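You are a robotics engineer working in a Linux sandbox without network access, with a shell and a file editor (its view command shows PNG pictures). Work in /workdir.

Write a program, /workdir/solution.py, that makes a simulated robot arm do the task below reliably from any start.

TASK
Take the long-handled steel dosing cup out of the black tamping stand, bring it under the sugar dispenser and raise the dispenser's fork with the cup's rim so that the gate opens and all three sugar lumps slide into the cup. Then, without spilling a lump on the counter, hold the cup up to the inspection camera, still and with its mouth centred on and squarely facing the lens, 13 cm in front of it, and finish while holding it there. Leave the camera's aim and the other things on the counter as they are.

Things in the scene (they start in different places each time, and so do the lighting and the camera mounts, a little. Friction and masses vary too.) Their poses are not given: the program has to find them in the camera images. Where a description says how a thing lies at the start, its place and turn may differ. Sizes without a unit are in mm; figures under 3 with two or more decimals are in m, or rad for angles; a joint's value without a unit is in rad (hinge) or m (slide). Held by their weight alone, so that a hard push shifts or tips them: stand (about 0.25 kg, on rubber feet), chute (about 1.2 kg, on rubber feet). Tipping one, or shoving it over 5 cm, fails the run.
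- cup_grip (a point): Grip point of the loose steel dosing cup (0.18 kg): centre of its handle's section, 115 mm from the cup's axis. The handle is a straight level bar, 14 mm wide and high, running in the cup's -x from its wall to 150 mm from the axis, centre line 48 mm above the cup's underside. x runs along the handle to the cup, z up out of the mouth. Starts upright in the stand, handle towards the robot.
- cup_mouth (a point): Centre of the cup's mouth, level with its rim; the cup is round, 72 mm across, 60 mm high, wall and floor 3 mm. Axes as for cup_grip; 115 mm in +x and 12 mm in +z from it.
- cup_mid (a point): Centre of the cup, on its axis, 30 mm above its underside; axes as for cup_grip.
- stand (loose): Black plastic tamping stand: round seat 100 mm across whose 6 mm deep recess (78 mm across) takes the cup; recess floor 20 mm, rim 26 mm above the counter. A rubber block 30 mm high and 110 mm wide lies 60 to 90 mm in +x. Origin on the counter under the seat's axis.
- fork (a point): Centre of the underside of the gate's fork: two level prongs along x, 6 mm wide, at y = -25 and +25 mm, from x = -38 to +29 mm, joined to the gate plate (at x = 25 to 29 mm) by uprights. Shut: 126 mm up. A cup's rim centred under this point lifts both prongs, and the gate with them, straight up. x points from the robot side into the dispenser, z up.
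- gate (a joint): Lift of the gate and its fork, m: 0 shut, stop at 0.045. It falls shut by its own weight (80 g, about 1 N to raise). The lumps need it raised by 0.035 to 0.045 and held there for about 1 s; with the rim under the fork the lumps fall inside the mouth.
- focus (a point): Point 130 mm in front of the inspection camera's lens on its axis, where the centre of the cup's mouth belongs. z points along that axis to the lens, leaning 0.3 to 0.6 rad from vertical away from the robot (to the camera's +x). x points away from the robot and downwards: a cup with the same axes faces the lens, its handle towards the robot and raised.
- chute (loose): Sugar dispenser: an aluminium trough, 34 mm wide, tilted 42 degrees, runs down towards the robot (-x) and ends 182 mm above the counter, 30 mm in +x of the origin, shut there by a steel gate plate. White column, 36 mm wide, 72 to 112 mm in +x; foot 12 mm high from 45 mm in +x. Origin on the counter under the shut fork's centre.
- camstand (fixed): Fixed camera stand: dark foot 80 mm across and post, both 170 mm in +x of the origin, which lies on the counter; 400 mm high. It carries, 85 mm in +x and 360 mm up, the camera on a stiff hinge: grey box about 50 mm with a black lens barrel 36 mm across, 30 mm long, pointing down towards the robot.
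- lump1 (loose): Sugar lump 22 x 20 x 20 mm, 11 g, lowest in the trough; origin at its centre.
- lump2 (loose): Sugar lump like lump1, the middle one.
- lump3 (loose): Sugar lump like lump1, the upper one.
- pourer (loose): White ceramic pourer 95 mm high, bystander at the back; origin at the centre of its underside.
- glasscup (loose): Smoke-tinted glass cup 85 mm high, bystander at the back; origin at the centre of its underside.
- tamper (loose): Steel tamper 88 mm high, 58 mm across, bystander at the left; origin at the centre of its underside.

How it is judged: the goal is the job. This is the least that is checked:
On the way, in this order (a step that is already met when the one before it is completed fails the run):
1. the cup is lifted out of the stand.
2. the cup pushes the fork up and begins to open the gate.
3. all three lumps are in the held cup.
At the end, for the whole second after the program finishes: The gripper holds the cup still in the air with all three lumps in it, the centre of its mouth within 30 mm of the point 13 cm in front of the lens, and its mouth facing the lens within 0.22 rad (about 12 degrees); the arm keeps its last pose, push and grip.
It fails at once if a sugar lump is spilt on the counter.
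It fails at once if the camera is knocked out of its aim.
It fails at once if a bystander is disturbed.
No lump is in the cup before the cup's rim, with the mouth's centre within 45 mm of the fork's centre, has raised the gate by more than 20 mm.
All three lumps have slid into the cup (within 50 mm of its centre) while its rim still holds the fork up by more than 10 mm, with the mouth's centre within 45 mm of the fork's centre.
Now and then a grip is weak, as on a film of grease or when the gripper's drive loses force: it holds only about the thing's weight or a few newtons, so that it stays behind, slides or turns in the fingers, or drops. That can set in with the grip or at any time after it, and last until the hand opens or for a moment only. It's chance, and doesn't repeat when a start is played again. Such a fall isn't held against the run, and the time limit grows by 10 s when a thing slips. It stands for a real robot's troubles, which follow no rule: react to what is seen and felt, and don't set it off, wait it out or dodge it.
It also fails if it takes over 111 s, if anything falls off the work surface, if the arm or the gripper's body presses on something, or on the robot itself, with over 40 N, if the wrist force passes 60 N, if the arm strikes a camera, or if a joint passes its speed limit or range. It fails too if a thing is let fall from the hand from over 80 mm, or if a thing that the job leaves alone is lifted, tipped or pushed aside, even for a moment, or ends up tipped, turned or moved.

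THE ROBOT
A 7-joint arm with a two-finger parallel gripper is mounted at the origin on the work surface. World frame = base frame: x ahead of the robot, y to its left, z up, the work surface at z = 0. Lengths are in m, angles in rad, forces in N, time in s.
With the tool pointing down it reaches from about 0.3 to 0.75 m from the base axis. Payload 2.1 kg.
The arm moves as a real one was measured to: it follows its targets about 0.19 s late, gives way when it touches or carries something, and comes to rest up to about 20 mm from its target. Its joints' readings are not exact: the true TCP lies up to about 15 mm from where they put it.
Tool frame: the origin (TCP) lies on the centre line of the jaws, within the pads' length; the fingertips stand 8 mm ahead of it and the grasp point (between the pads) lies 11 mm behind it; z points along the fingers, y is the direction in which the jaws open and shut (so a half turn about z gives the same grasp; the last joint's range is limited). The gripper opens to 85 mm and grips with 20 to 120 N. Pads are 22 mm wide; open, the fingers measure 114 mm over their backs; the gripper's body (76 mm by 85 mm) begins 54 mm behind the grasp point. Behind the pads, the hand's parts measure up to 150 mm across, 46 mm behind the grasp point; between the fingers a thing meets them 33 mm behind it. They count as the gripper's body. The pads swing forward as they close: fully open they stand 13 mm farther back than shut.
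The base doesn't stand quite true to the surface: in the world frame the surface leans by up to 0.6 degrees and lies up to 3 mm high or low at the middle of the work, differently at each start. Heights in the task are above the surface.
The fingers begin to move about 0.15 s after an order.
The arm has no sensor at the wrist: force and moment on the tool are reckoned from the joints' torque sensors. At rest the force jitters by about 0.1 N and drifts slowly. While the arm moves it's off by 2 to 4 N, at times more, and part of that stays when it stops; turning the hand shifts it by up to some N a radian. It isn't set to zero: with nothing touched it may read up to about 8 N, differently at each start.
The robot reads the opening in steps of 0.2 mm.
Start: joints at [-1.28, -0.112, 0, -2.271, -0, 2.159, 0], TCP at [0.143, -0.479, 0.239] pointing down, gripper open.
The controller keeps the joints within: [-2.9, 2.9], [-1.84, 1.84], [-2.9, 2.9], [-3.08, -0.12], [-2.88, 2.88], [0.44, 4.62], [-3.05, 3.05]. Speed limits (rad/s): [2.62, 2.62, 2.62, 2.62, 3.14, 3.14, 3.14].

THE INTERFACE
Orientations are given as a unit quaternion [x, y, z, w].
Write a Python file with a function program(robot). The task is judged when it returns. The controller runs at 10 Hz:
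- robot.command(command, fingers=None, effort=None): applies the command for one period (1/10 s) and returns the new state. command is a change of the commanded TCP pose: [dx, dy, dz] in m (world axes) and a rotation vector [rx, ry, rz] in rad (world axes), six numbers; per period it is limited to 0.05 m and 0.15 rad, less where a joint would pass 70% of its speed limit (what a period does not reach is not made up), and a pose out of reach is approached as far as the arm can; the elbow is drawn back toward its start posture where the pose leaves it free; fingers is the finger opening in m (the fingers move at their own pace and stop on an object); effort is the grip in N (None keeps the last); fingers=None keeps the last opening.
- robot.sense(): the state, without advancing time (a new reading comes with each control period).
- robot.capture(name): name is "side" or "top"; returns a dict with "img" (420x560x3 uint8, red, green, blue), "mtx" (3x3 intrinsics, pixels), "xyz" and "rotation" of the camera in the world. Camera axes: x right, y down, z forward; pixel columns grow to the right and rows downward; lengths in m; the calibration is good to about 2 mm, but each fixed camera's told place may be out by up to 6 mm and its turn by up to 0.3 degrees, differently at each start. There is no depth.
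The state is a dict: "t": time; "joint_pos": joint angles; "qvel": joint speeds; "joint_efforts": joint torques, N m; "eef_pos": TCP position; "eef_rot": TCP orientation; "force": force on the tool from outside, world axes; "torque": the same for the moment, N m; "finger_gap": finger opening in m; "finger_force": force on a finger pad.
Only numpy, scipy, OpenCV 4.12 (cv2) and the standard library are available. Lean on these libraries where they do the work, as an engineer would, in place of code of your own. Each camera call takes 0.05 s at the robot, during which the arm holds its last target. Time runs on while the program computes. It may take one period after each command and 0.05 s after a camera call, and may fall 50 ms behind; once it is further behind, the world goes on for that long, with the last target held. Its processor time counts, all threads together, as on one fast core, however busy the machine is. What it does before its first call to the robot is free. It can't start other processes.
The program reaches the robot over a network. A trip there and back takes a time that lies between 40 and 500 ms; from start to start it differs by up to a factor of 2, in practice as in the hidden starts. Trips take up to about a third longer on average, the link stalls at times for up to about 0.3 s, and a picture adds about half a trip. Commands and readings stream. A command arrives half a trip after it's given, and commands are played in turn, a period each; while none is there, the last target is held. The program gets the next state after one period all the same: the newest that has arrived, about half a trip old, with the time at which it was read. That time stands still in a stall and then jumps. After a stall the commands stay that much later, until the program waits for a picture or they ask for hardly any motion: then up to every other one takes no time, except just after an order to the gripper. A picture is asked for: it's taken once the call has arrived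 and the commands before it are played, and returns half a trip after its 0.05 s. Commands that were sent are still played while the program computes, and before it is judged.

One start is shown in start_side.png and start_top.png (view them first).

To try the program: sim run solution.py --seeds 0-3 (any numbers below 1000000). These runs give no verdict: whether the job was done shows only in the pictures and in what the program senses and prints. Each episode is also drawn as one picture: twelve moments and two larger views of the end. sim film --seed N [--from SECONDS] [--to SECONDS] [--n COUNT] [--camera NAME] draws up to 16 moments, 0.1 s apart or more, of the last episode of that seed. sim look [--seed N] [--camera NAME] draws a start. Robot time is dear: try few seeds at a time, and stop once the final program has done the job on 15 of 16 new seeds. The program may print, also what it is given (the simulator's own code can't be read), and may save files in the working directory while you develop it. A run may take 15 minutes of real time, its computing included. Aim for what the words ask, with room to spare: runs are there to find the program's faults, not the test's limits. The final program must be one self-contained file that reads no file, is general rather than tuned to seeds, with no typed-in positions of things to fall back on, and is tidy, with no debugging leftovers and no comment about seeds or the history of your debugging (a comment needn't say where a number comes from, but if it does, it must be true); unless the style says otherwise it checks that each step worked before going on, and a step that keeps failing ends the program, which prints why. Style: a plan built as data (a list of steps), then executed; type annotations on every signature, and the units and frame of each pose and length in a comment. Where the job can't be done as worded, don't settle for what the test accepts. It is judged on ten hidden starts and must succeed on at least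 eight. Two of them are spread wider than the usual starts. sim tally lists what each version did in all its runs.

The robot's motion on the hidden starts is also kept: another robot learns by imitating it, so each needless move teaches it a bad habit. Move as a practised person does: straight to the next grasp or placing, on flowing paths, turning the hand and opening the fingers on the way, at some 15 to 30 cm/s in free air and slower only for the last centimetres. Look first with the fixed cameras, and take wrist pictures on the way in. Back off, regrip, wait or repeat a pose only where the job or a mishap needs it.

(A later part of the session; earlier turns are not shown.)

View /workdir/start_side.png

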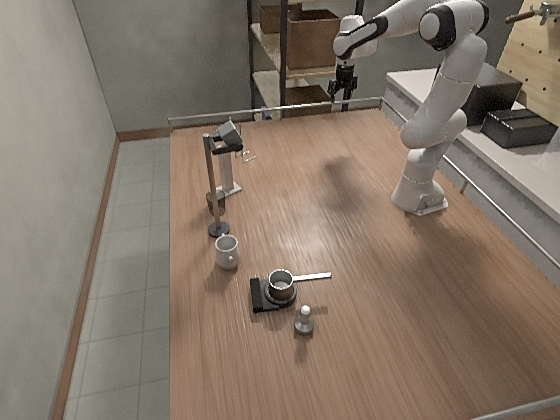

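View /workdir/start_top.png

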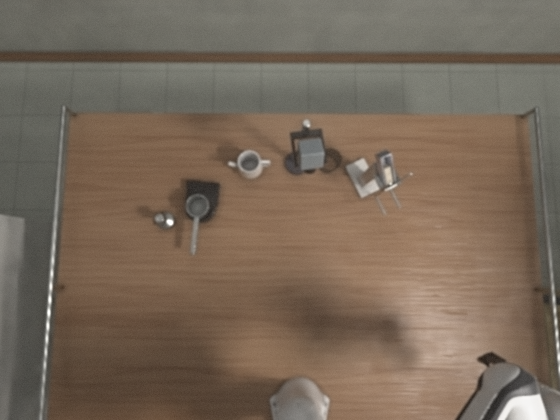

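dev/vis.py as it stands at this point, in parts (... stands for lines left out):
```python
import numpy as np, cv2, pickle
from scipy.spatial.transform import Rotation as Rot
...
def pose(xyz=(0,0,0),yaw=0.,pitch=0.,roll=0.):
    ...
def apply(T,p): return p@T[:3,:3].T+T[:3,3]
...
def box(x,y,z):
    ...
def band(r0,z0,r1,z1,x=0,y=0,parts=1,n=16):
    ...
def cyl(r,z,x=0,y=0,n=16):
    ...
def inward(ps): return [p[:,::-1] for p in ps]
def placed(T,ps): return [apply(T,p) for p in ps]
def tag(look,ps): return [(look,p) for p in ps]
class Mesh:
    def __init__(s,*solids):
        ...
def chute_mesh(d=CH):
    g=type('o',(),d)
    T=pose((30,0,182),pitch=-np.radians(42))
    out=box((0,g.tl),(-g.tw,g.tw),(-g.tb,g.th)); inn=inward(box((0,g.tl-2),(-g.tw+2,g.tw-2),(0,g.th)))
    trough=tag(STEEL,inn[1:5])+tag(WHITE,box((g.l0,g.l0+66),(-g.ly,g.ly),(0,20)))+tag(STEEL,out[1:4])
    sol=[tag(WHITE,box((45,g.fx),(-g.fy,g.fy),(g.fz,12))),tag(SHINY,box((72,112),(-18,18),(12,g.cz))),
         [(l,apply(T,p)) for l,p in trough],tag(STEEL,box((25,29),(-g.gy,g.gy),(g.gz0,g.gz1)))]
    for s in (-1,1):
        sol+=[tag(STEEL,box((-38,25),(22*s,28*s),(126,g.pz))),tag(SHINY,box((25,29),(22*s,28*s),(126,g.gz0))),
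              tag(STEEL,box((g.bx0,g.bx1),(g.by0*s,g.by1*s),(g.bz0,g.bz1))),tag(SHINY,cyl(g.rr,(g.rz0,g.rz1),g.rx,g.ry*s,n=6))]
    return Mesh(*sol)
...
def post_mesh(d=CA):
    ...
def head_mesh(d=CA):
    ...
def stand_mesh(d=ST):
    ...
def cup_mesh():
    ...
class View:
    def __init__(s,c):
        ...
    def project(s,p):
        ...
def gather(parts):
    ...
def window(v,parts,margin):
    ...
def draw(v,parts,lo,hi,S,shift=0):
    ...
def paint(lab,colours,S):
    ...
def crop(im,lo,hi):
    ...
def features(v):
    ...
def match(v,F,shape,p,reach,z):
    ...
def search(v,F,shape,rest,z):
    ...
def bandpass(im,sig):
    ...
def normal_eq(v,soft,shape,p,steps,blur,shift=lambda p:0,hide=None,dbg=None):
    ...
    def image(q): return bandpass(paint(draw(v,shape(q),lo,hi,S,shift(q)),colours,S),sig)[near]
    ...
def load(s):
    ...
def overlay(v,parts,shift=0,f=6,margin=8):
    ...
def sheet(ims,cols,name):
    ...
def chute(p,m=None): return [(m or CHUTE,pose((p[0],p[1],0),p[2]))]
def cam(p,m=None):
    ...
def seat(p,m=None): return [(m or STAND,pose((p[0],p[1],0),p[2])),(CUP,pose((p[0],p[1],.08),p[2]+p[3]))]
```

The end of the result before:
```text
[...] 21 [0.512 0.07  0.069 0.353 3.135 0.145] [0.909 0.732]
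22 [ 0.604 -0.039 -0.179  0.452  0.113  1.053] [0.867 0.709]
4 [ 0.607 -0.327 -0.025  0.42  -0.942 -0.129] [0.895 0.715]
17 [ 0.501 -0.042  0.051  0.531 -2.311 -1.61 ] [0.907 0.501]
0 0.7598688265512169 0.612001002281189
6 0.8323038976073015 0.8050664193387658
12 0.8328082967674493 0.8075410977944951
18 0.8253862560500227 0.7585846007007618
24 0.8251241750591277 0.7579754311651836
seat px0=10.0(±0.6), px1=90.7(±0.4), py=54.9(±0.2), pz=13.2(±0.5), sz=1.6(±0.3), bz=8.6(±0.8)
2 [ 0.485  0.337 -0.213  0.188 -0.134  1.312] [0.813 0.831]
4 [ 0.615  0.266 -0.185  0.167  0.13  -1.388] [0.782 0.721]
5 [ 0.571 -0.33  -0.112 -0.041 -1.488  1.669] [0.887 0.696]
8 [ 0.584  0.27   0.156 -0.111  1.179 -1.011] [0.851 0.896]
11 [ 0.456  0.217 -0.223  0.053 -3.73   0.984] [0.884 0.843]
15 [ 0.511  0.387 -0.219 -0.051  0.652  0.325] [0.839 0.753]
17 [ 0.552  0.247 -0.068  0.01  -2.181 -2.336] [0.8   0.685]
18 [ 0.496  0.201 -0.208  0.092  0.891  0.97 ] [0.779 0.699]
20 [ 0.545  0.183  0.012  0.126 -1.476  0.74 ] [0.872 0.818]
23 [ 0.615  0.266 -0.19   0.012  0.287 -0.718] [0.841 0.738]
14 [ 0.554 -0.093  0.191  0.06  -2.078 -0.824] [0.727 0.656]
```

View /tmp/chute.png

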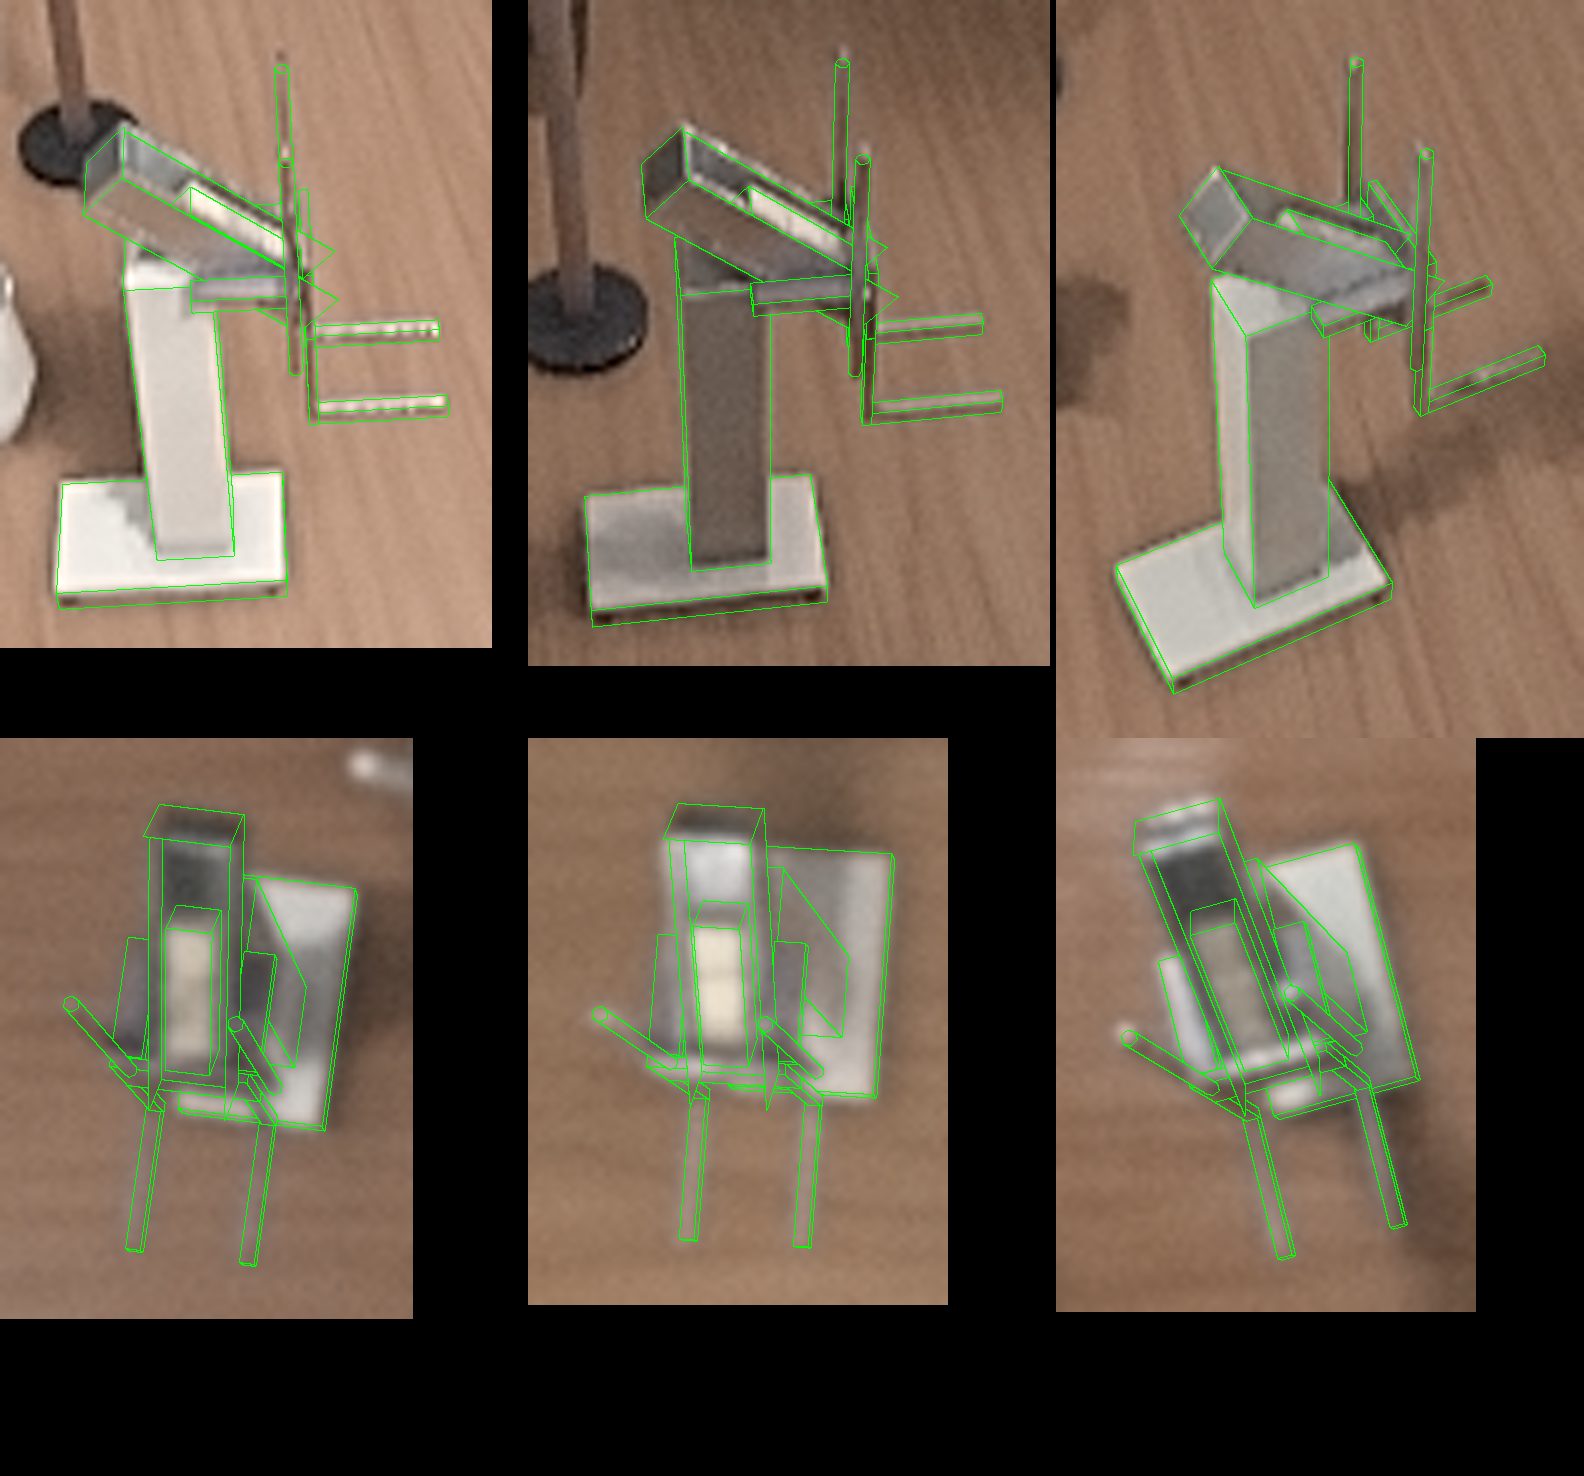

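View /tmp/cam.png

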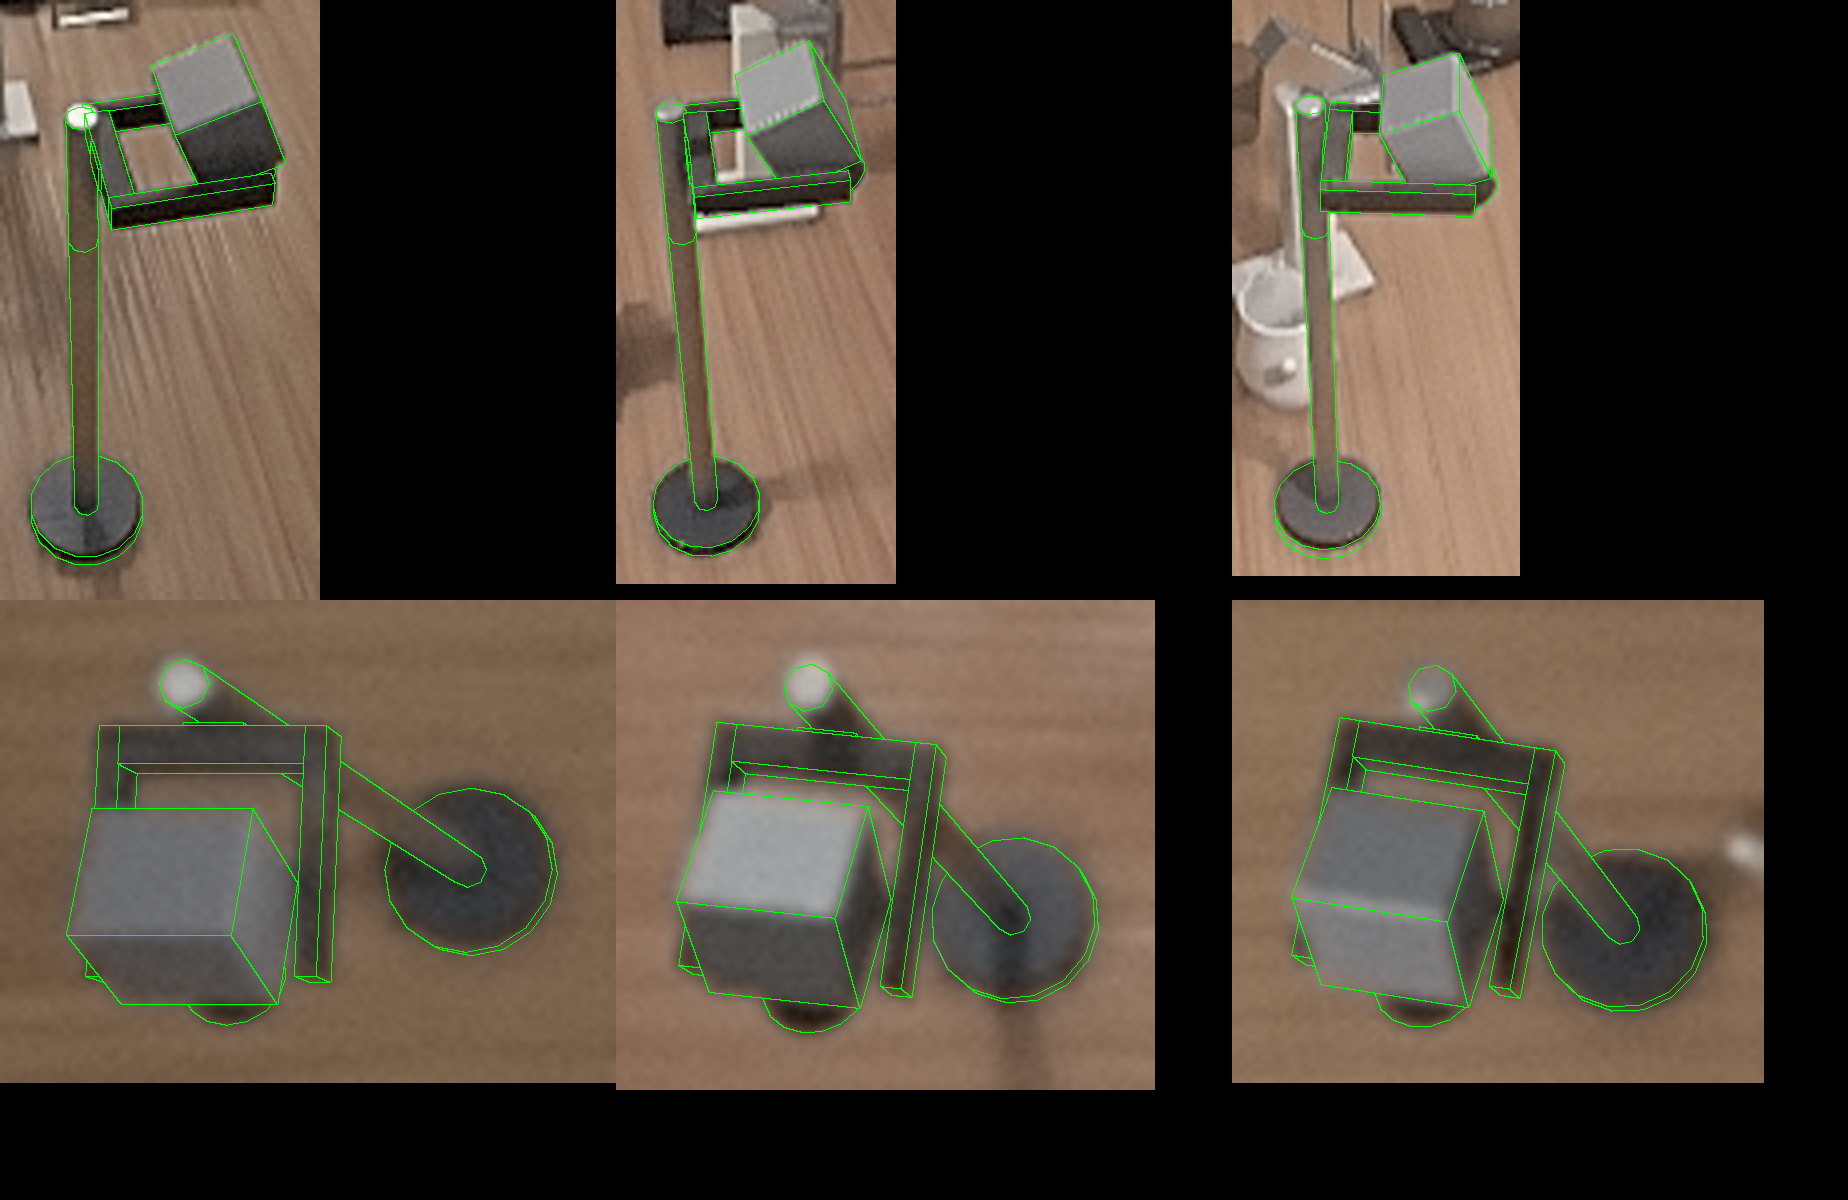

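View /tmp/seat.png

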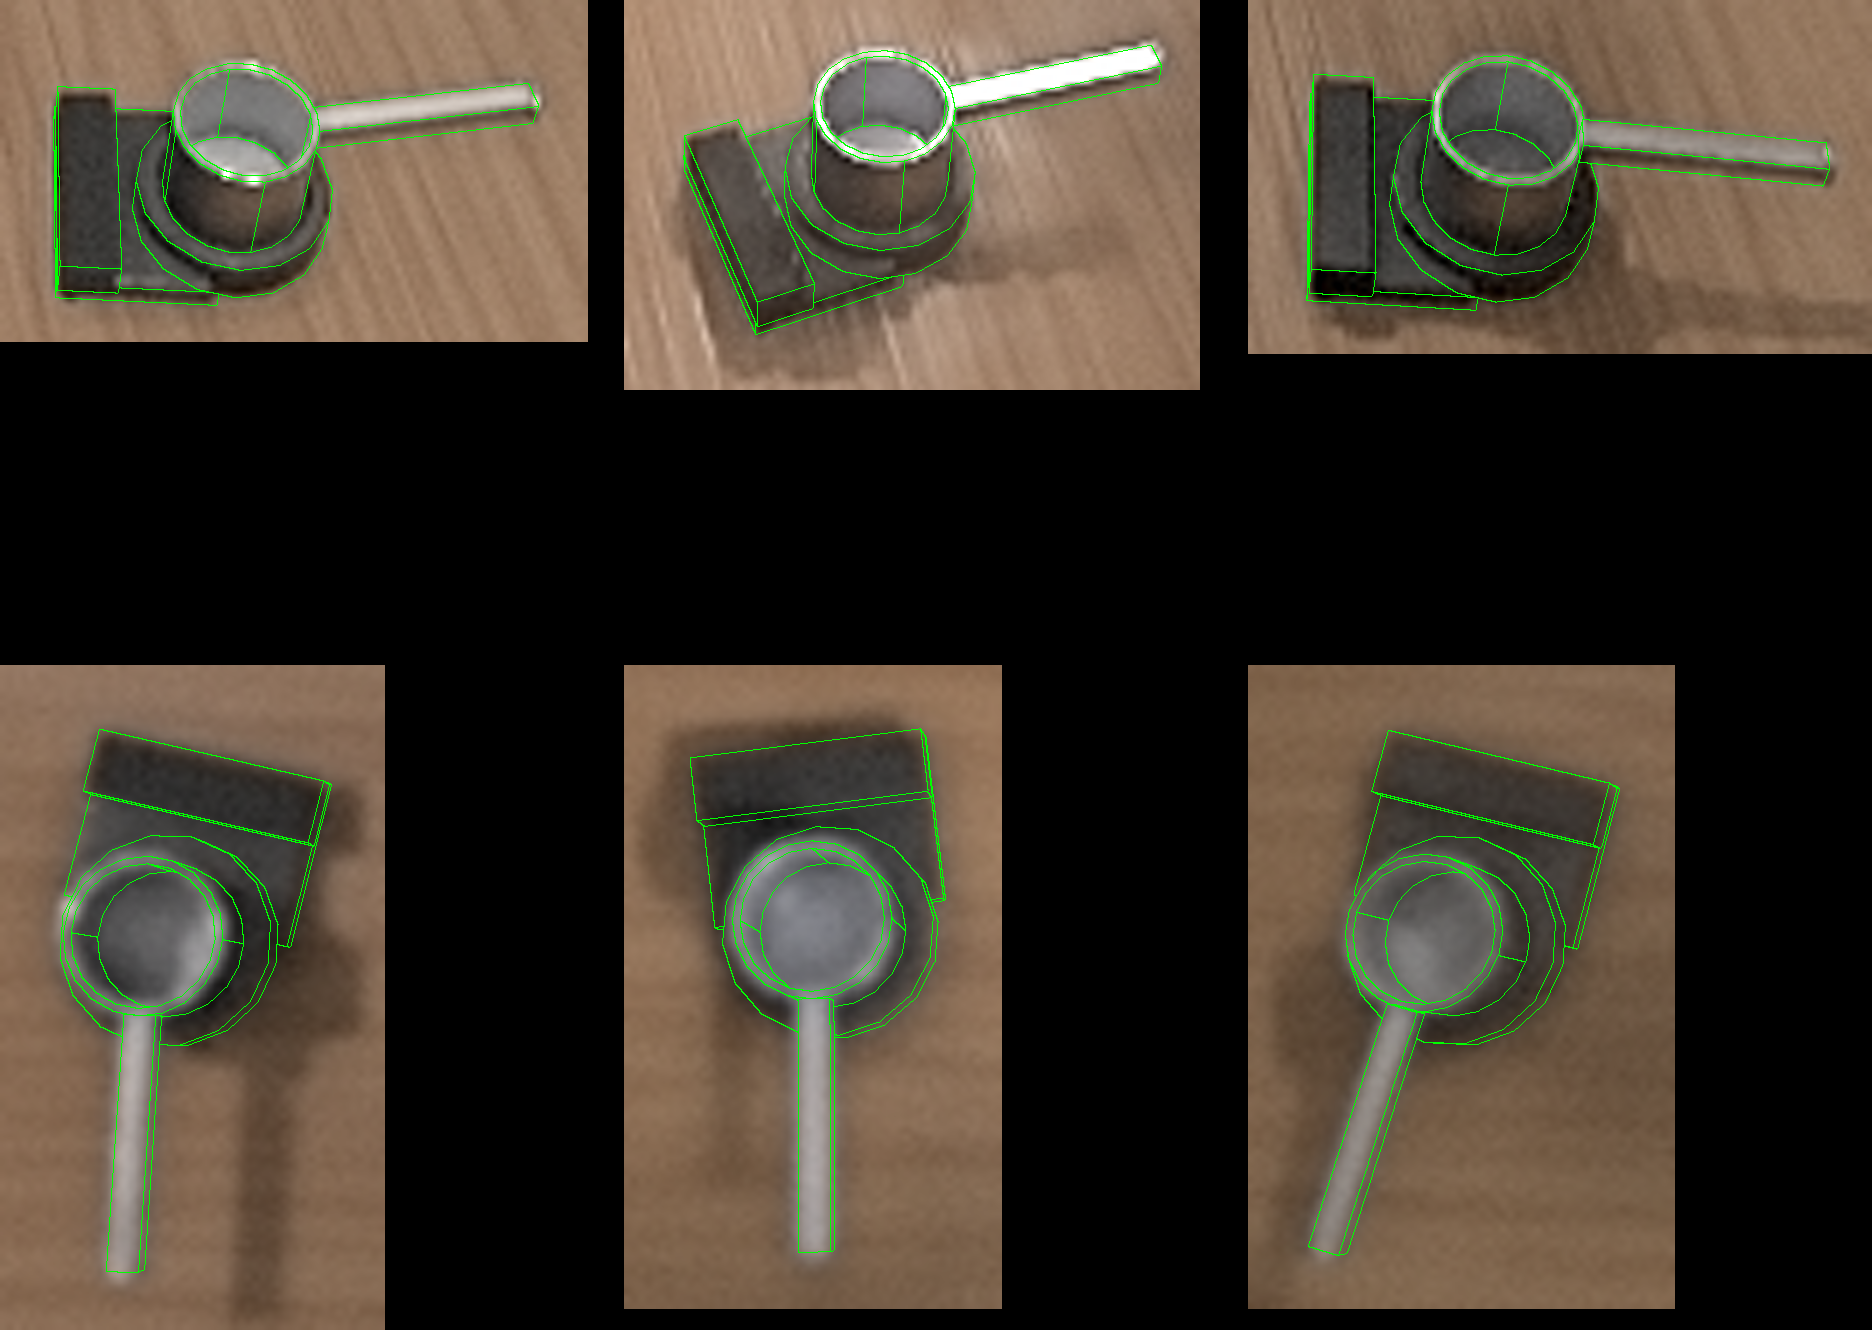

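```bash
cd /workdir; cat > dev/kin.py <<'E'
import numpy as np
from scipy.spatial.transform import Rotation as Rot
DH=[(0,.333,0),(0,0,-np.pi/2),(0,.316,np.pi/2),(.0825,0,np.pi/2),(-.0825,.384,-np.pi/2),(0,0,np.pi/2),(.088,0,np.pi/2)]
Q0=np.array([-1.28,-.112,0,-2.271,0,2.159,0])
def frames(q,tool=.107+.155):
    T=np.eye(4); out=[]
    for (a,d,al),t in zip(DH,q):
        ca,sa,c,s=np.cos(al),np.sin(al),np.cos(t),np.sin(t)
        T=T@np.array([[c,-s,0,a],[s*ca,c*ca,-sa,-sa*d],[s*sa,c*sa,ca,ca*d],[0,0,0,1]]); out.append(T)
    E=np.eye(4);E[2,3]=tool; out.append(T@E); return out
def jac(q):
    F=frames(q); p=F[-1][:3,3]
    return np.array([np.r_[np.cross(f[:3,2],p-f[:3,3]),f[:3,2]] for f in F[:7]]).T
def ik(T,q=Q0,n=200):
    q=q.copy()
    for i in range(n):
        F=frames(q)[-1]; e=np.r_[T[:3,3]-F[:3,3],Rot.from_matrix(T[:3,:3]@F[:3,:3].T).as_rotvec()]
        J=jac(q); Ji=np.linalg.pinv(J); d=Ji@e+.05*(np.eye(7)-Ji@J)@(Q0-q)*(i<n-5); q+=d*min(1,.1/abs(d).max())
    return q
if __name__=='__main__':
    np.set_printoptions(precision=3,suppress=True)
    print(frames(Q0)[-1])
    for tilt in (0,.35,.5,.65):
        for (x,y,z,yaw,p) in ((.30,0,.068,0,0),(.335,.2,.068,-.3,0),(.36,-.1,.068,.4,0),(.36,0,.1,-.6,0),(.52,.3,.15,-.5,0),(.52,-.4,.28,.2,.6),(.36,0,.26,0,.3)):
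            T=np.eye(4); T[:3,3]=x,y,z; T[:3,:3]=(Rot.from_euler('ZYX',[yaw,p-tilt,np.pi])).as_matrix()
            q=ik(T); print(tilt,(x,y,z,yaw,p),q,frames(q)[5][:3,3])
E
python3 dev/kin.py
```

```bash
cd /workdir; mkdir -p looks; time (for s in $(seq 100 159); do sim look --seed $s --camera top >/dev/null; mv pics/look_$s.png looks/top_$s.png; done); ls looks | wc -l; sim tally
```

```text
[[ 0.287 -0.958 -0.     0.143]
 [-0.958 -0.287  0.    -0.479]
 [-0.     0.    -1.     0.25 ]
 [ 0.     0.     0.     1.   ]]
0 (0.3, 0, 0.068, 0, 0) [-0.345 -0.278  0.449 -3.03   0.325  2.76  -0.214] [0.214 0.019 0.33 ]
0 (0.335, 0.2, 0.068, -0.3, 0) [-0.389 -0.037  0.943 -2.76   0.076  2.737  0.784] [0.257 0.159 0.33 ]
0 (0.36, -0.1, 0.068, 0.4, 0) [-0.7   -0.068  0.447 -2.811  0.077  2.749 -0.725] [ 0.277 -0.072  0.33 ]
0 (0.36, 0, 0.1, -0.6, 0) [-0.574 -0.25   0.641 -2.841  0.301  2.619  0.388] [0.274 0.018 0.362]
0 (0.52, 0.3, 0.15, -0.5, 0) [-0.004  0.354  0.556 -2.002 -0.246  2.291  1.188] [0.452 0.244 0.412]
0 (0.52, -0.4, 0.28, 0.2, 0.6) [-0.504  0.859  0.026 -0.781 -0.416  1.182 -0.751] [ 0.601 -0.322  0.533]
0 (0.36, 0, 0.26, 0, 0.3) [-0.59  -0.373  0.549 -2.413  0.165  1.784 -0.16 ] [0.354 0.014 0.536]
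0.35 (0.3, 0, 0.068, 0, 0) [-0.462 -0.222  0.298 -3.256 -0.452  3.418  0.298] [ 0.131 -0.026  0.285]
0.35 (0.335, 0.2, 0.068, -0.3, 0) [-0.758 -0.337  1.579 -2.91   0.233  3.06   0.916] [0.18  0.175 0.296]
0.35 (0.36, -0.1, 0.068, 0.4, 0) [-0.656 -0.081  0.48  -2.858  1.33   2.911 -1.861] [ 0.266 -0.048  0.323]
0.35 (0.36, 0, 0.1, -0.6, 0) [-0.62  -0.365  0.871 -3.057  0.176  3.051  0.677] [0.202 0.042 0.323]
0.35 (0.52, 0.3, 0.15, -0.5, 0) [-1.285 -0.809  1.834 -2.135  0.712  2.42   0.672] [0.358 0.326 0.373]
0.35 (0.52, -0.4, 0.28, 0.2, 0.6) [-0.786  0.504  0.266 -1.346 -0.295  1.642 -0.69 ] [ 0.508 -0.345  0.551]
0.35 (0.36, 0, 0.26, 0, 0.3) [-0.423 -0.663  0.404 -2.702  0.292  2.111 -0.238] [0.261 0.021 0.517]
0.5 (0.3, 0, 0.068, 0, 0) [-0.636  0.01   0.639 -3.314  0.011  3.822 -0.009] [0.097 0.001 0.256]
0.5 (0.335, 0.2, 0.068, -0.3, 0) [-0.77  -0.481  1.733 -2.946  0.302  3.168  1.014] [0.154 0.178 0.276]
0.5 (0.36, -0.1, 0.068, 0.4, 0) [-0.808 -0.088  0.56  -2.849  1.709  2.801 -2.286] [ 0.265 -0.068  0.326]
0.5 (0.36, 0, 0.1, -0.6, 0) [-0.802 -0.431  1.189 -3.118  0.221  3.232  0.788] [0.176 0.05  0.3  ]
0.5 (0.52, 0.3, 0.15, -0.5, 0) [-1.213 -0.856  1.833 -2.196  0.636  2.553  0.787] [0.332 0.332 0.35 ]
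0.5 (0.52, -0.4, 0.28, 0.2, 0.6) [-0.89   0.405  0.32  -1.513 -0.202  1.823 -0.732] [ 0.47  -0.35   0.547]
0.5 (0.36, 0, 0.26, 0, 0.3) [-0.337 -0.775  0.346 -2.828  0.329  2.262 -0.25 ] [0.224 0.022 0.5  ]
0.65 (0.3, 0, 0.068, 0, 0) [-0.474  0.421  0.466 -3.289  0.13   4.327 -0.196] [0.073 0.017 0.224]
0.65 (0.335, 0.2, 0.068, -0.3, 0) [-0.75  -0.646  1.872 -2.964  0.379  3.239  1.129] [0.131 0.18  0.254]
0.65 (0.36, -0.1, 0.068, 0.4, 0) [-0.894 -0.088  0.536 -2.872  1.891  2.645 -2.555] [ 0.249 -0.094  0.321]
0.65 (0.36, 0, 0.1, -0.6, 0) [-0.978 -0.536  1.525 -3.157  0.271  3.395  0.94 ] [0.155 0.054 0.277]
0.65 (0.52, 0.3, 0.15, -0.5, 0) [-1.151 -0.941  1.832 -2.243  0.571  2.655  0.909] [0.31  0.336 0.326]
0.65 (0.52, -0.4, 0.28, 0.2, 0.6) [-0.982  0.322  0.359 -1.66  -0.081  1.994 -0.809] [ 0.435 -0.352  0.539]
0.65 (0.36, 0, 0.26, 0, 0.3) [-0.241 -0.878  0.284 -2.955  0.344  2.427 -0.242] [0.19  0.021 0.477]
```

```text
0
version 1, dev/probe.py: 4 runs, on seeds 0-3; peak wrist force 0 N, highest fall 0 mm, largest shift of a thing to be left alone 0 mm
version 2, dev/probe.py: 20 runs, on seeds 4-23; peak wrist force 0 N, highest fall 0 mm, largest shift of a thing to be left alone 0 mm
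The program as it stands hasn't run.
mv: cannot stat 'pics/look_100.png': No such file or directory
mv: cannot stat 'pics/look_101.png': No such file or directory
mv: cannot stat 'pics/look_102.png': No such file or directory
mv: cannot stat 'pics/look_103.png': No such file or directory
mv: cannot stat 'pics/look_104.png': No such file or directory
mv: cannot stat 'pics/look_105.png': No such file or directory
mv: cannot stat 'pics/look_106.png': No such file or directory
mv: cannot stat 'pics/look_107.png': No such file or directory
mv: cannot stat 'pics/look_108.png': No such file or directory
mv: cannot stat 'pics/look_109.png': No such file or directory
mv: cannot stat 'pics/look_110.png': No such file or directory
mv: cannot stat 'pics/look_111.png': No such file or directory
mv: cannot stat 'pics/look_112.png': No such file or directory
mv: cannot stat 'pics/look_113.png': No such file or directory
mv: cannot stat 'pics/look_114.png': No such file or directory
mv: cannot stat 'pics/look_115.png': No such file or directory
mv: cannot stat 'pics/look_116.png': No such file or directory
mv: cannot stat 'pics/look_117.png': No such file or directory
mv: cannot stat 'pics/look_118.png': No such file or directory
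mv: cannot stat 'pics/look_119.png': No such file or directory
mv: cannot stat 'pics/look_120.png': No such file or directory
mv: cannot stat 'pics/look_121.png': No such file or directory
mv: cannot stat 'pics/look_122.png': No such file or directory
mv: cannot stat 'pics/look_123.png': No such file or directory
mv: cannot stat 'pics/look_124.png': No such file or directory
mv: cannot stat 'pics/look_125.png': No such file or directory
mv: cannot stat 'pics/look_126.png': No such file or directory
mv: cannot stat 'pics/look_127.png': No such file or directory
mv: cannot stat 'pics/look_128.png': No such file or directory
mv: cannot stat 'pics/look_129.png': No such file or directory
mv: cannot stat 'pics/look_130.png': No such file or directory
mv: cannot stat 'pics/look_131.png': No such file or directory
mv: cannot stat 'pics/look_132.png': No such file or directory
mv: cannot stat 'pics/look_133.png': No such file or directory
mv: cannot stat 'pics/look_134.png': No such file or directory
mv: cannot stat 'pics/look_135.png': No such file or directory
mv: cannot stat 'pics/look_136.png': No such file or directory
mv: cannot stat 'pics/look_137.png': No such file or directory
mv: cannot stat 'pics/look_138.png': No such file or directory
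mv: cannot stat 'pics/look_139.png': No such file or directory
mv: cannot stat 'pics/look_140.png': No such file or directory
mv: cannot stat 'pics/look_141.png': No such file or directory
mv: cannot stat 'pics/look_142.png': No such file or directory
mv: cannot stat 'pics/look_143.png': No such file or directory
mv: cannot stat 'pics/look_144.png': No such file or directory
mv: cannot stat 'pics/look_145.png': No such file or directory
mv: cannot stat 'pics/look_146.png': No such file or directory
mv: cannot stat 'pics/look_147.png': No such file or directory
mv: cannot stat 'pics/look_148.png': No such file or directory
mv: cannot stat 'pics/look_149.png': No such file or directory
mv: cannot stat 'pics/look_150.png': No such file or directory
mv: cannot stat 'pics/look_151.png': No such file or directory
mv: cannot stat 'pics/look_152.png': No such file or directory
mv: cannot stat 'pics/look_153.png': No such file or directory
mv: cannot stat 'pics/look_154.png': No such file or directory
mv: cannot stat 'pics/look_155.png': No such file or directory
mv: cannot stat 'pics/look_156.png': No such file or directory
mv: cannot stat 'pics/look_157.png': No such file or directory
mv: cannot stat 'pics/look_158.png': No such file or directory
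mv: cannot stat 'pics/look_159.png': No such file or directory

real	2m12.924s
user	0m1.914s
sys	0m0.514s
```

```bash
cd /workdir; ls pics | wc -l; for i in $(seq 3 62); do mv pics/look_$i.png looks/top_$((i+97)).png; done; ls looks | wc -l
python3 - <<'E'
import re
s=open('dev/vis.py').read()
s=re.sub(r"CH=dict\(.*\)","CH=dict(fx=164,fy=35,fz=0,cz=216,tl=126,tw=17,th=25,tb=3,ly=9,l0=17.5,bx0=32,bx1=80,by0=18,by1=30,bz0=211,bz1=219,rx=34,ry=31,rz0=168,rz1=304,gz0=184,gz1=230,gy=28,pz=132,rr=3)",s)
s=re.sub(r"CA=dict\(.*\)","CA=dict(fz=12,pr=8.5,pz=400,ax0=74,ax1=162,ay0=32,ay1=39.5,az0=352,az1=369,cx0=148.5,sy=10,hx=24,hy=27,hz0=2,hz1=55,bz=-28,hx0=-24)",s)
s=re.sub(r"ST=dict\(.*\)","ST=dict(px0=10,px1=90,py=55,pz=13,sz=1,bz=9)",s)
s=s.replace("out=box((0,g.tl),(-g.tw,g.tw),(-g.tb,g.th)); inn=inward(box((0,g.tl-2),(-g.tw+2,g.tw-2),(0,g.th)))",
"out=box((0,g.tl),(-g.tw,g.tw),(-g.tb,g.th)); inn=inward(box((0,g.tl-2),(-g.tw+2,g.tw-2),(0,g.th)))\n    for q in out+inn: q[...,0]=np.maximum(q[...,0],q[...,2]*.9)")
open('dev/vis.py','w').write(s)
E
cat > dev/t3.py <<'E'
import sys,time; sys.path.insert(0,'dev')
from vis import *
np.set_printoptions(precision=2,suppress=True,linewidth=200)
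def fit(t,shape,p,st):
    p=p.copy()
    for blur in (2,2,1.3,1.3,1.3,.7,.7):
        H,g,q=normal_eq(t,.9,shape,p,st,blur); p+=np.clip(1.2*np.linalg.solve(H+np.diag(.02/st**2),g),-3*st,3*st)
    return p,q
acc={}
def valid(t,F):
    wood=cv2.morphologyEx((F[...,0]<.3).astype(np.uint8),cv2.MORPH_OPEN,np.ones((9,9)))
    n,l,st,_=cv2.connectedComponentsWithStats(wood); k=1+st[1:,4].argmax()
    m=np.zeros_like(wood); cv2.fillConvexPoly(m,cv2.convexHull(cv2.findNonZero((l==k).astype(np.uint8))),1); return m
for s in range(24):
    t,sd=load(s); F=features(t); F0=F.copy(); line=f'{s:2d} '
    for n,sh,rest,z in (('seat',seat,[0],.05),('cam',cam,[.45],.36),('chute',chute,[],.15)):
        r=search(t,F,sh,rest,z)
        p,q=fit(t,sh,r[0][1],np.array([.0015,.0015,.02,.03])[:len(r[0][1])])
        o=[a for a,p in r if np.linalg.norm(p[:2]-r[0][1][:2])>.03]
        line+=f'{n} {r[0][0]:.2f}/{max(o+[0]):.2f} {p} q={q:.2f} '
        lab=draw(t,sh(p),np.array([0,0]),np.array([560,420]),1)
        if q>.6:
          for k in np.unique(lab)[1:]: acc.setdefault((n,k),[]).append(F0[lab==k])
        F[cv2.dilate(lab,np.ones((3,3)))>0]=(0,1)
    print(line)
for (n,k),v in sorted(acc.items()):
    v=np.concatenate(v); sh={'seat':seat,'cam':cam,'chute':chute}[n]; looks=np.vstack([m.looks for m,_ in sh(np.zeros(4))])
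    if len(v)>300: print(n,k,len(v)//24,looks[k-1],v.mean(0),v.std(0))
E
OMP_NUM_THREADS=1 python3 dev/t3.py
```

```text
62
59
 0 seat 0.87/0.65 [ 0.55 -0.24 -0.26  0.16] q=0.91 cam 0.87/0.69 [ 0.56  0.32 -0.2   0.55] q=0.86 chute 0.90/0.71 [ 0.56 -0.    0.3 ] q=0.86 
 1 seat 0.89/0.69 [ 0.61 -0.05  0.23 -0.15] q=0.86 cam 0.62/0.61 [0.63 0.28 0.02 0.68] q=0.86 chute 0.82/0.65 [ 0.62 -0.26  0.08] q=0.80 
 2 seat 0.85/0.68 [ 0.48  0.34 -0.22  0.18] q=0.82 cam 0.88/0.63 [ 0.48 -0.25 -0.13  0.3 ] q=0.85 chute 0.90/0.57 [ 0.61 -0.04 -0.54] q=0.88 
 3 seat 0.88/0.69 [ 0.57 -0.09  0.03 -0.08] q=0.85 cam 0.81/0.73 [0.57 0.2  0.01 0.46] q=0.88 chute 0.78/0.73 [ 0.64 -0.26 -0.14] q=0.87 
 4 seat 0.87/0.66 [ 0.62  0.27 -0.2   0.18] q=0.78 cam 0.83/0.75 [ 0.61 -0.33 -0.02  0.44] q=0.88 chute 0.91/0.71 [ 0.6  -0.03  0.23] q=0.75 
 5 seat 0.86/0.69 [ 0.57 -0.33 -0.1  -0.05] q=0.89 cam 0.89/0.74 [ 0.57 -0.07 -0.1   0.24] q=0.79 chute 0.87/0.47 [ 0.63  0.25 -0.16] q=0.80 
 6 seat 0.84/0.72 [ 0.56 -0.26 -0.07 -0.1 ] q=0.85 cam 0.81/0.60 [0.59 0.07 0.14 0.54] q=0.92 chute 0.89/0.00 [ 0.6   0.27 -0.06] q=0.76 
 7 seat 0.86/0.67 [ 0.54 -0.29 -0.11  0.17] q=0.82 cam 0.84/0.63 [ 0.52  0.33 -0.08  0.43] q=0.89 chute 0.84/0.58 [ 0.49  0.   -0.05] q=0.84 
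 8 seat 0.90/0.64 [ 0.58  0.27  0.15 -0.1 ] q=0.85 cam 0.77/0.61 [ 0.63 -0.07 -0.08  0.51] q=0.84 chute 0.90/0.67 [ 0.58 -0.3   0.13] q=0.68 
 9 seat 0.89/0.66 [ 0.51 -0.25  0.12  0.1 ] q=0.85 cam 0.85/0.69 [ 0.58  0.35 -0.18  0.47] q=0.84 chute 0.85/0.65 [0.65 0.05 0.26] q=0.70 
10 seat 0.87/0.59 [ 0.62 -0.3  -0.19 -0.12] q=0.86 cam 0.67/0.56 [ 0.56  0.02 -0.17  0.5 ] q=0.34 chute 0.60/0.57 [0.68 0.07 0.8 ] q=0.20 
11 seat 0.91/0.73 [ 0.46  0.22 -0.24  0.07] q=0.89 cam 0.87/0.79 [ 0.46 -0.06  0.01  0.41] q=0.85 chute 0.89/0.66 [ 0.64 -0.23 -0.45] q=0.67 
12 seat 0.87/0.66 [ 0.54 -0.18 -0.14 -0.03] q=0.86 cam 0.90/0.66 [0.49 0.43 0.01 0.32] q=0.86 chute 0.86/0.57 [ 0.58  0.02 -0.  ] q=0.81 
13 seat 0.84/0.70 [ 0.62 -0.32 -0.12 -0.  ] q=0.91 cam 0.87/0.70 [0.62 0.27 0.12 0.29] q=0.86 chute 0.91/0.64 [ 0.58 -0.07 -0.45] q=0.87 
14 seat 0.88/0.66 [ 0.55 -0.09  0.19  0.06] q=0.73 cam 0.69/0.62 [ 0.57  0.2  -0.17  0.55] q=0.84 chute 0.82/0.60 [ 0.56 -0.3   0.12] q=0.68 
15 seat 0.87/0.74 [ 0.51  0.39 -0.22 -0.06] q=0.84 cam 0.83/0.47 [0.5  0.04 0.13 0.5 ] q=0.91 chute 0.81/0.57 [ 0.59 -0.21  0.38] q=0.78 
16 seat 0.81/0.66 [ 0.54 -0.39 -0.06  0.07] q=0.86 cam 0.86/0.63 [0.58 0.19 0.07 0.43] q=0.93 chute 0.90/0.00 [ 0.57  0.02 -0.09] q=0.85 
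17 seat 0.86/0.77 [ 0.55  0.25 -0.07  0.02] q=0.81 cam 0.89/0.54 [ 0.5  -0.04  0.05  0.49] q=0.91 chute 0.84/0.68 [ 0.63 -0.28  0.1 ] q=0.83 
18 seat 0.89/0.69 [ 0.5   0.2  -0.22  0.11] q=0.78 cam 0.88/0.71 [ 0.54 -0.11  0.09  0.52] q=0.86 chute 0.83/0.60 [ 0.52 -0.38  0.04] q=0.81 
19 seat 0.88/0.69 [ 0.6   0.02 -0.19 -0.04] q=0.78 cam 0.89/0.56 [ 0.61  0.33 -0.03  0.4 ] q=0.87 chute 0.83/0.68 [ 0.62 -0.2  -0.28] q=0.80 
20 seat 0.91/0.60 [0.54 0.18 0.02 0.12] q=0.87 cam 0.75/0.53 [ 0.55 -0.14 -0.09  0.27] q=0.62 chute 0.72/0.62 [ 0.58 -0.27 -0.14] q=0.51 
21 seat 0.86/0.74 [ 0.53 -0.25 -0.21 -0.1 ] q=0.81 cam 0.81/0.72 [0.51 0.07 0.07 0.35] q=0.91 chute 0.82/0.61 [ 0.53  0.25 -0.31] q=0.73 
22 seat 0.86/0.73 [ 0.57 -0.36  0.08 -0.04] q=0.89 cam 0.87/0.71 [ 0.6  -0.04 -0.17  0.45] q=0.86 chute 0.83/0.66 [0.58 0.3  0.24] q=0.70 
23 seat 0.89/0.68 [ 0.62  0.27 -0.2   0.01] q=0.85 cam 0.73/0.67 [ 0.61 -0.35 -0.06  0.49] q=0.89 chute 0.83/0.49 [0.64 0.01 0.12] q=0.82 
cam 1 16 [1.   0.35] [0.24 0.75] [0.14 0.1 ]
cam 2 230 [1.   0.35] [0.79 0.68] [0.26 0.12]
cam 3 75 [0.4 0.8] [0.5  0.73] [0.37 0.11]
cam 4 33 [0.4 0.8] [0.52 0.8 ] [0.25 0.2 ]
cam 5 42 [0.9  1.15] [0.85 1.32] [0.16 0.16]
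cam 6 35 [1.   0.35] [0.53 0.68] [0.21 0.1 ]
cam 11 144 [1.   0.35] [0.64 0.61] [0.19 0.11]
cam 20 17 [1.   0.35] [0.38 0.74] [0.27 0.11]
cam 23 107 [1.   0.35] [0.46 0.7 ] [0.25 0.13]
cam 27 19 [1.   0.35] [0.33 0.75] [0.33 0.13]
cam 29 104 [1.   0.35] [0.49 0.71] [0.26 0.11]
cam 30 277 [1. 1.] [0.92 1.04] [0.17 0.28]
cam 32 41 [1. 1.] [0.82 0.83] [0.2  0.22]
cam 33 43 [1. 1.] [0.86 0.89] [0.2  0.24]
cam 35 378 [1. 1.] [0.97 1.16] [0.09 0.15]
cam 36 52 [1.   0.35] [0.29 0.69] [0.28 0.18]
chute 4 12 [1.  1.5] [0.56 1.09] [0.16 0.19]
chute 6 281 [1.  1.5] [0.9  1.38] [0.13 0.17]
chute 7 14 [0.4 0.8] [0.89 1.32] [0.08 0.18]
chute 9 15 [0.4 0.8] [0.85 1.18] [0.11 0.16]
chute 10 85 [0.4 0.8] [0.84 1.25] [0.13 0.22]
chute 12 15 [0.4 0.8] [0.77 1.21] [0.19 0.24]
chute 14 46 [0.9  1.15] [0.81 1.08] [0.15 0.21]
chute 16 115 [0.9  1.15] [0.85 0.97] [0.14 0.24]
chute 18 20 [1.  1.5] [0.78 1.01] [0.1  0.23]
chute 20 13 [1.  1.5] [0.79 1.09] [0.09 0.21]
chute 22 135 [1.  1.5] [0.76 1.3 ] [0.06 0.18]
chute 23 65 [0.9  1.15] [0.64 0.98] [0.26 0.16]
chute 24 15 [0.9  1.15] [0.8  0.96] [0.18 0.16]
chute 25 75 [0.9  1.15] [0.76 1.02] [0.25 0.17]
chute 26 27 [0.9  1.15] [0.58 1.06] [0.21 0.16]
chute 37 54 [0.9  1.15] [0.46 1.16] [0.17 0.17]
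chute 49 53 [0.9  1.15] [0.84 1.07] [0.18 0.22]
chute 50 35 [0.4 0.8] [0.51 1.  ] [0.26 0.12]
chute 57 54 [0.9  1.15] [0.42 1.14] [0.16 0.14]
chute 69 49 [0.9  1.15] [0.95 1.13] [0.1 0.2]
chute 70 32 [0.4 0.8] [0.75 1.02] [0.2  0.16]
seat 6 175 [1.   0.35] [0.73 0.58] [0.29 0.13]
seat 7 26 [1.   0.35] [0.87 0.47] [0.21 0.1 ]
seat 12 333 [1.   0.35] [0.64 0.53] [0.33 0.1 ]
seat 13 37 [1.   0.35] [0.27 0.64] [0.3  0.12]
seat 14 212 [1.   0.35] [0.71 0.61] [0.27 0.13]
seat 15 208 [0.9  1.15] [1.   0.98] [0.   0.18]
seat 16 17 [0.9  1.15] [1.   0.87] [0.01 0.17]
seat 18 18 [0.9  1.15] [0.99 0.87] [0.03 0.17]
seat 19 44 [0.9  1.15] [1.   0.81] [0.01 0.16]
seat 20 16 [0.4 0.8] [0.9  0.59] [0.15 0.17]
seat 21 36 [0.4 0.8] [0.77 0.53] [0.19 0.14]
seat 24 121 [0.9  1.15] [0.96 0.98] [0.09 0.17]
seat 28 23 [0.9  1.15] [0.56 0.99] [0.23 0.19]
seat 30 202 [0.9  1.15] [0.84 1.27] [0.15 0.17]
mv: cannot stat 'pics/look_3.png': No such file or directory
```

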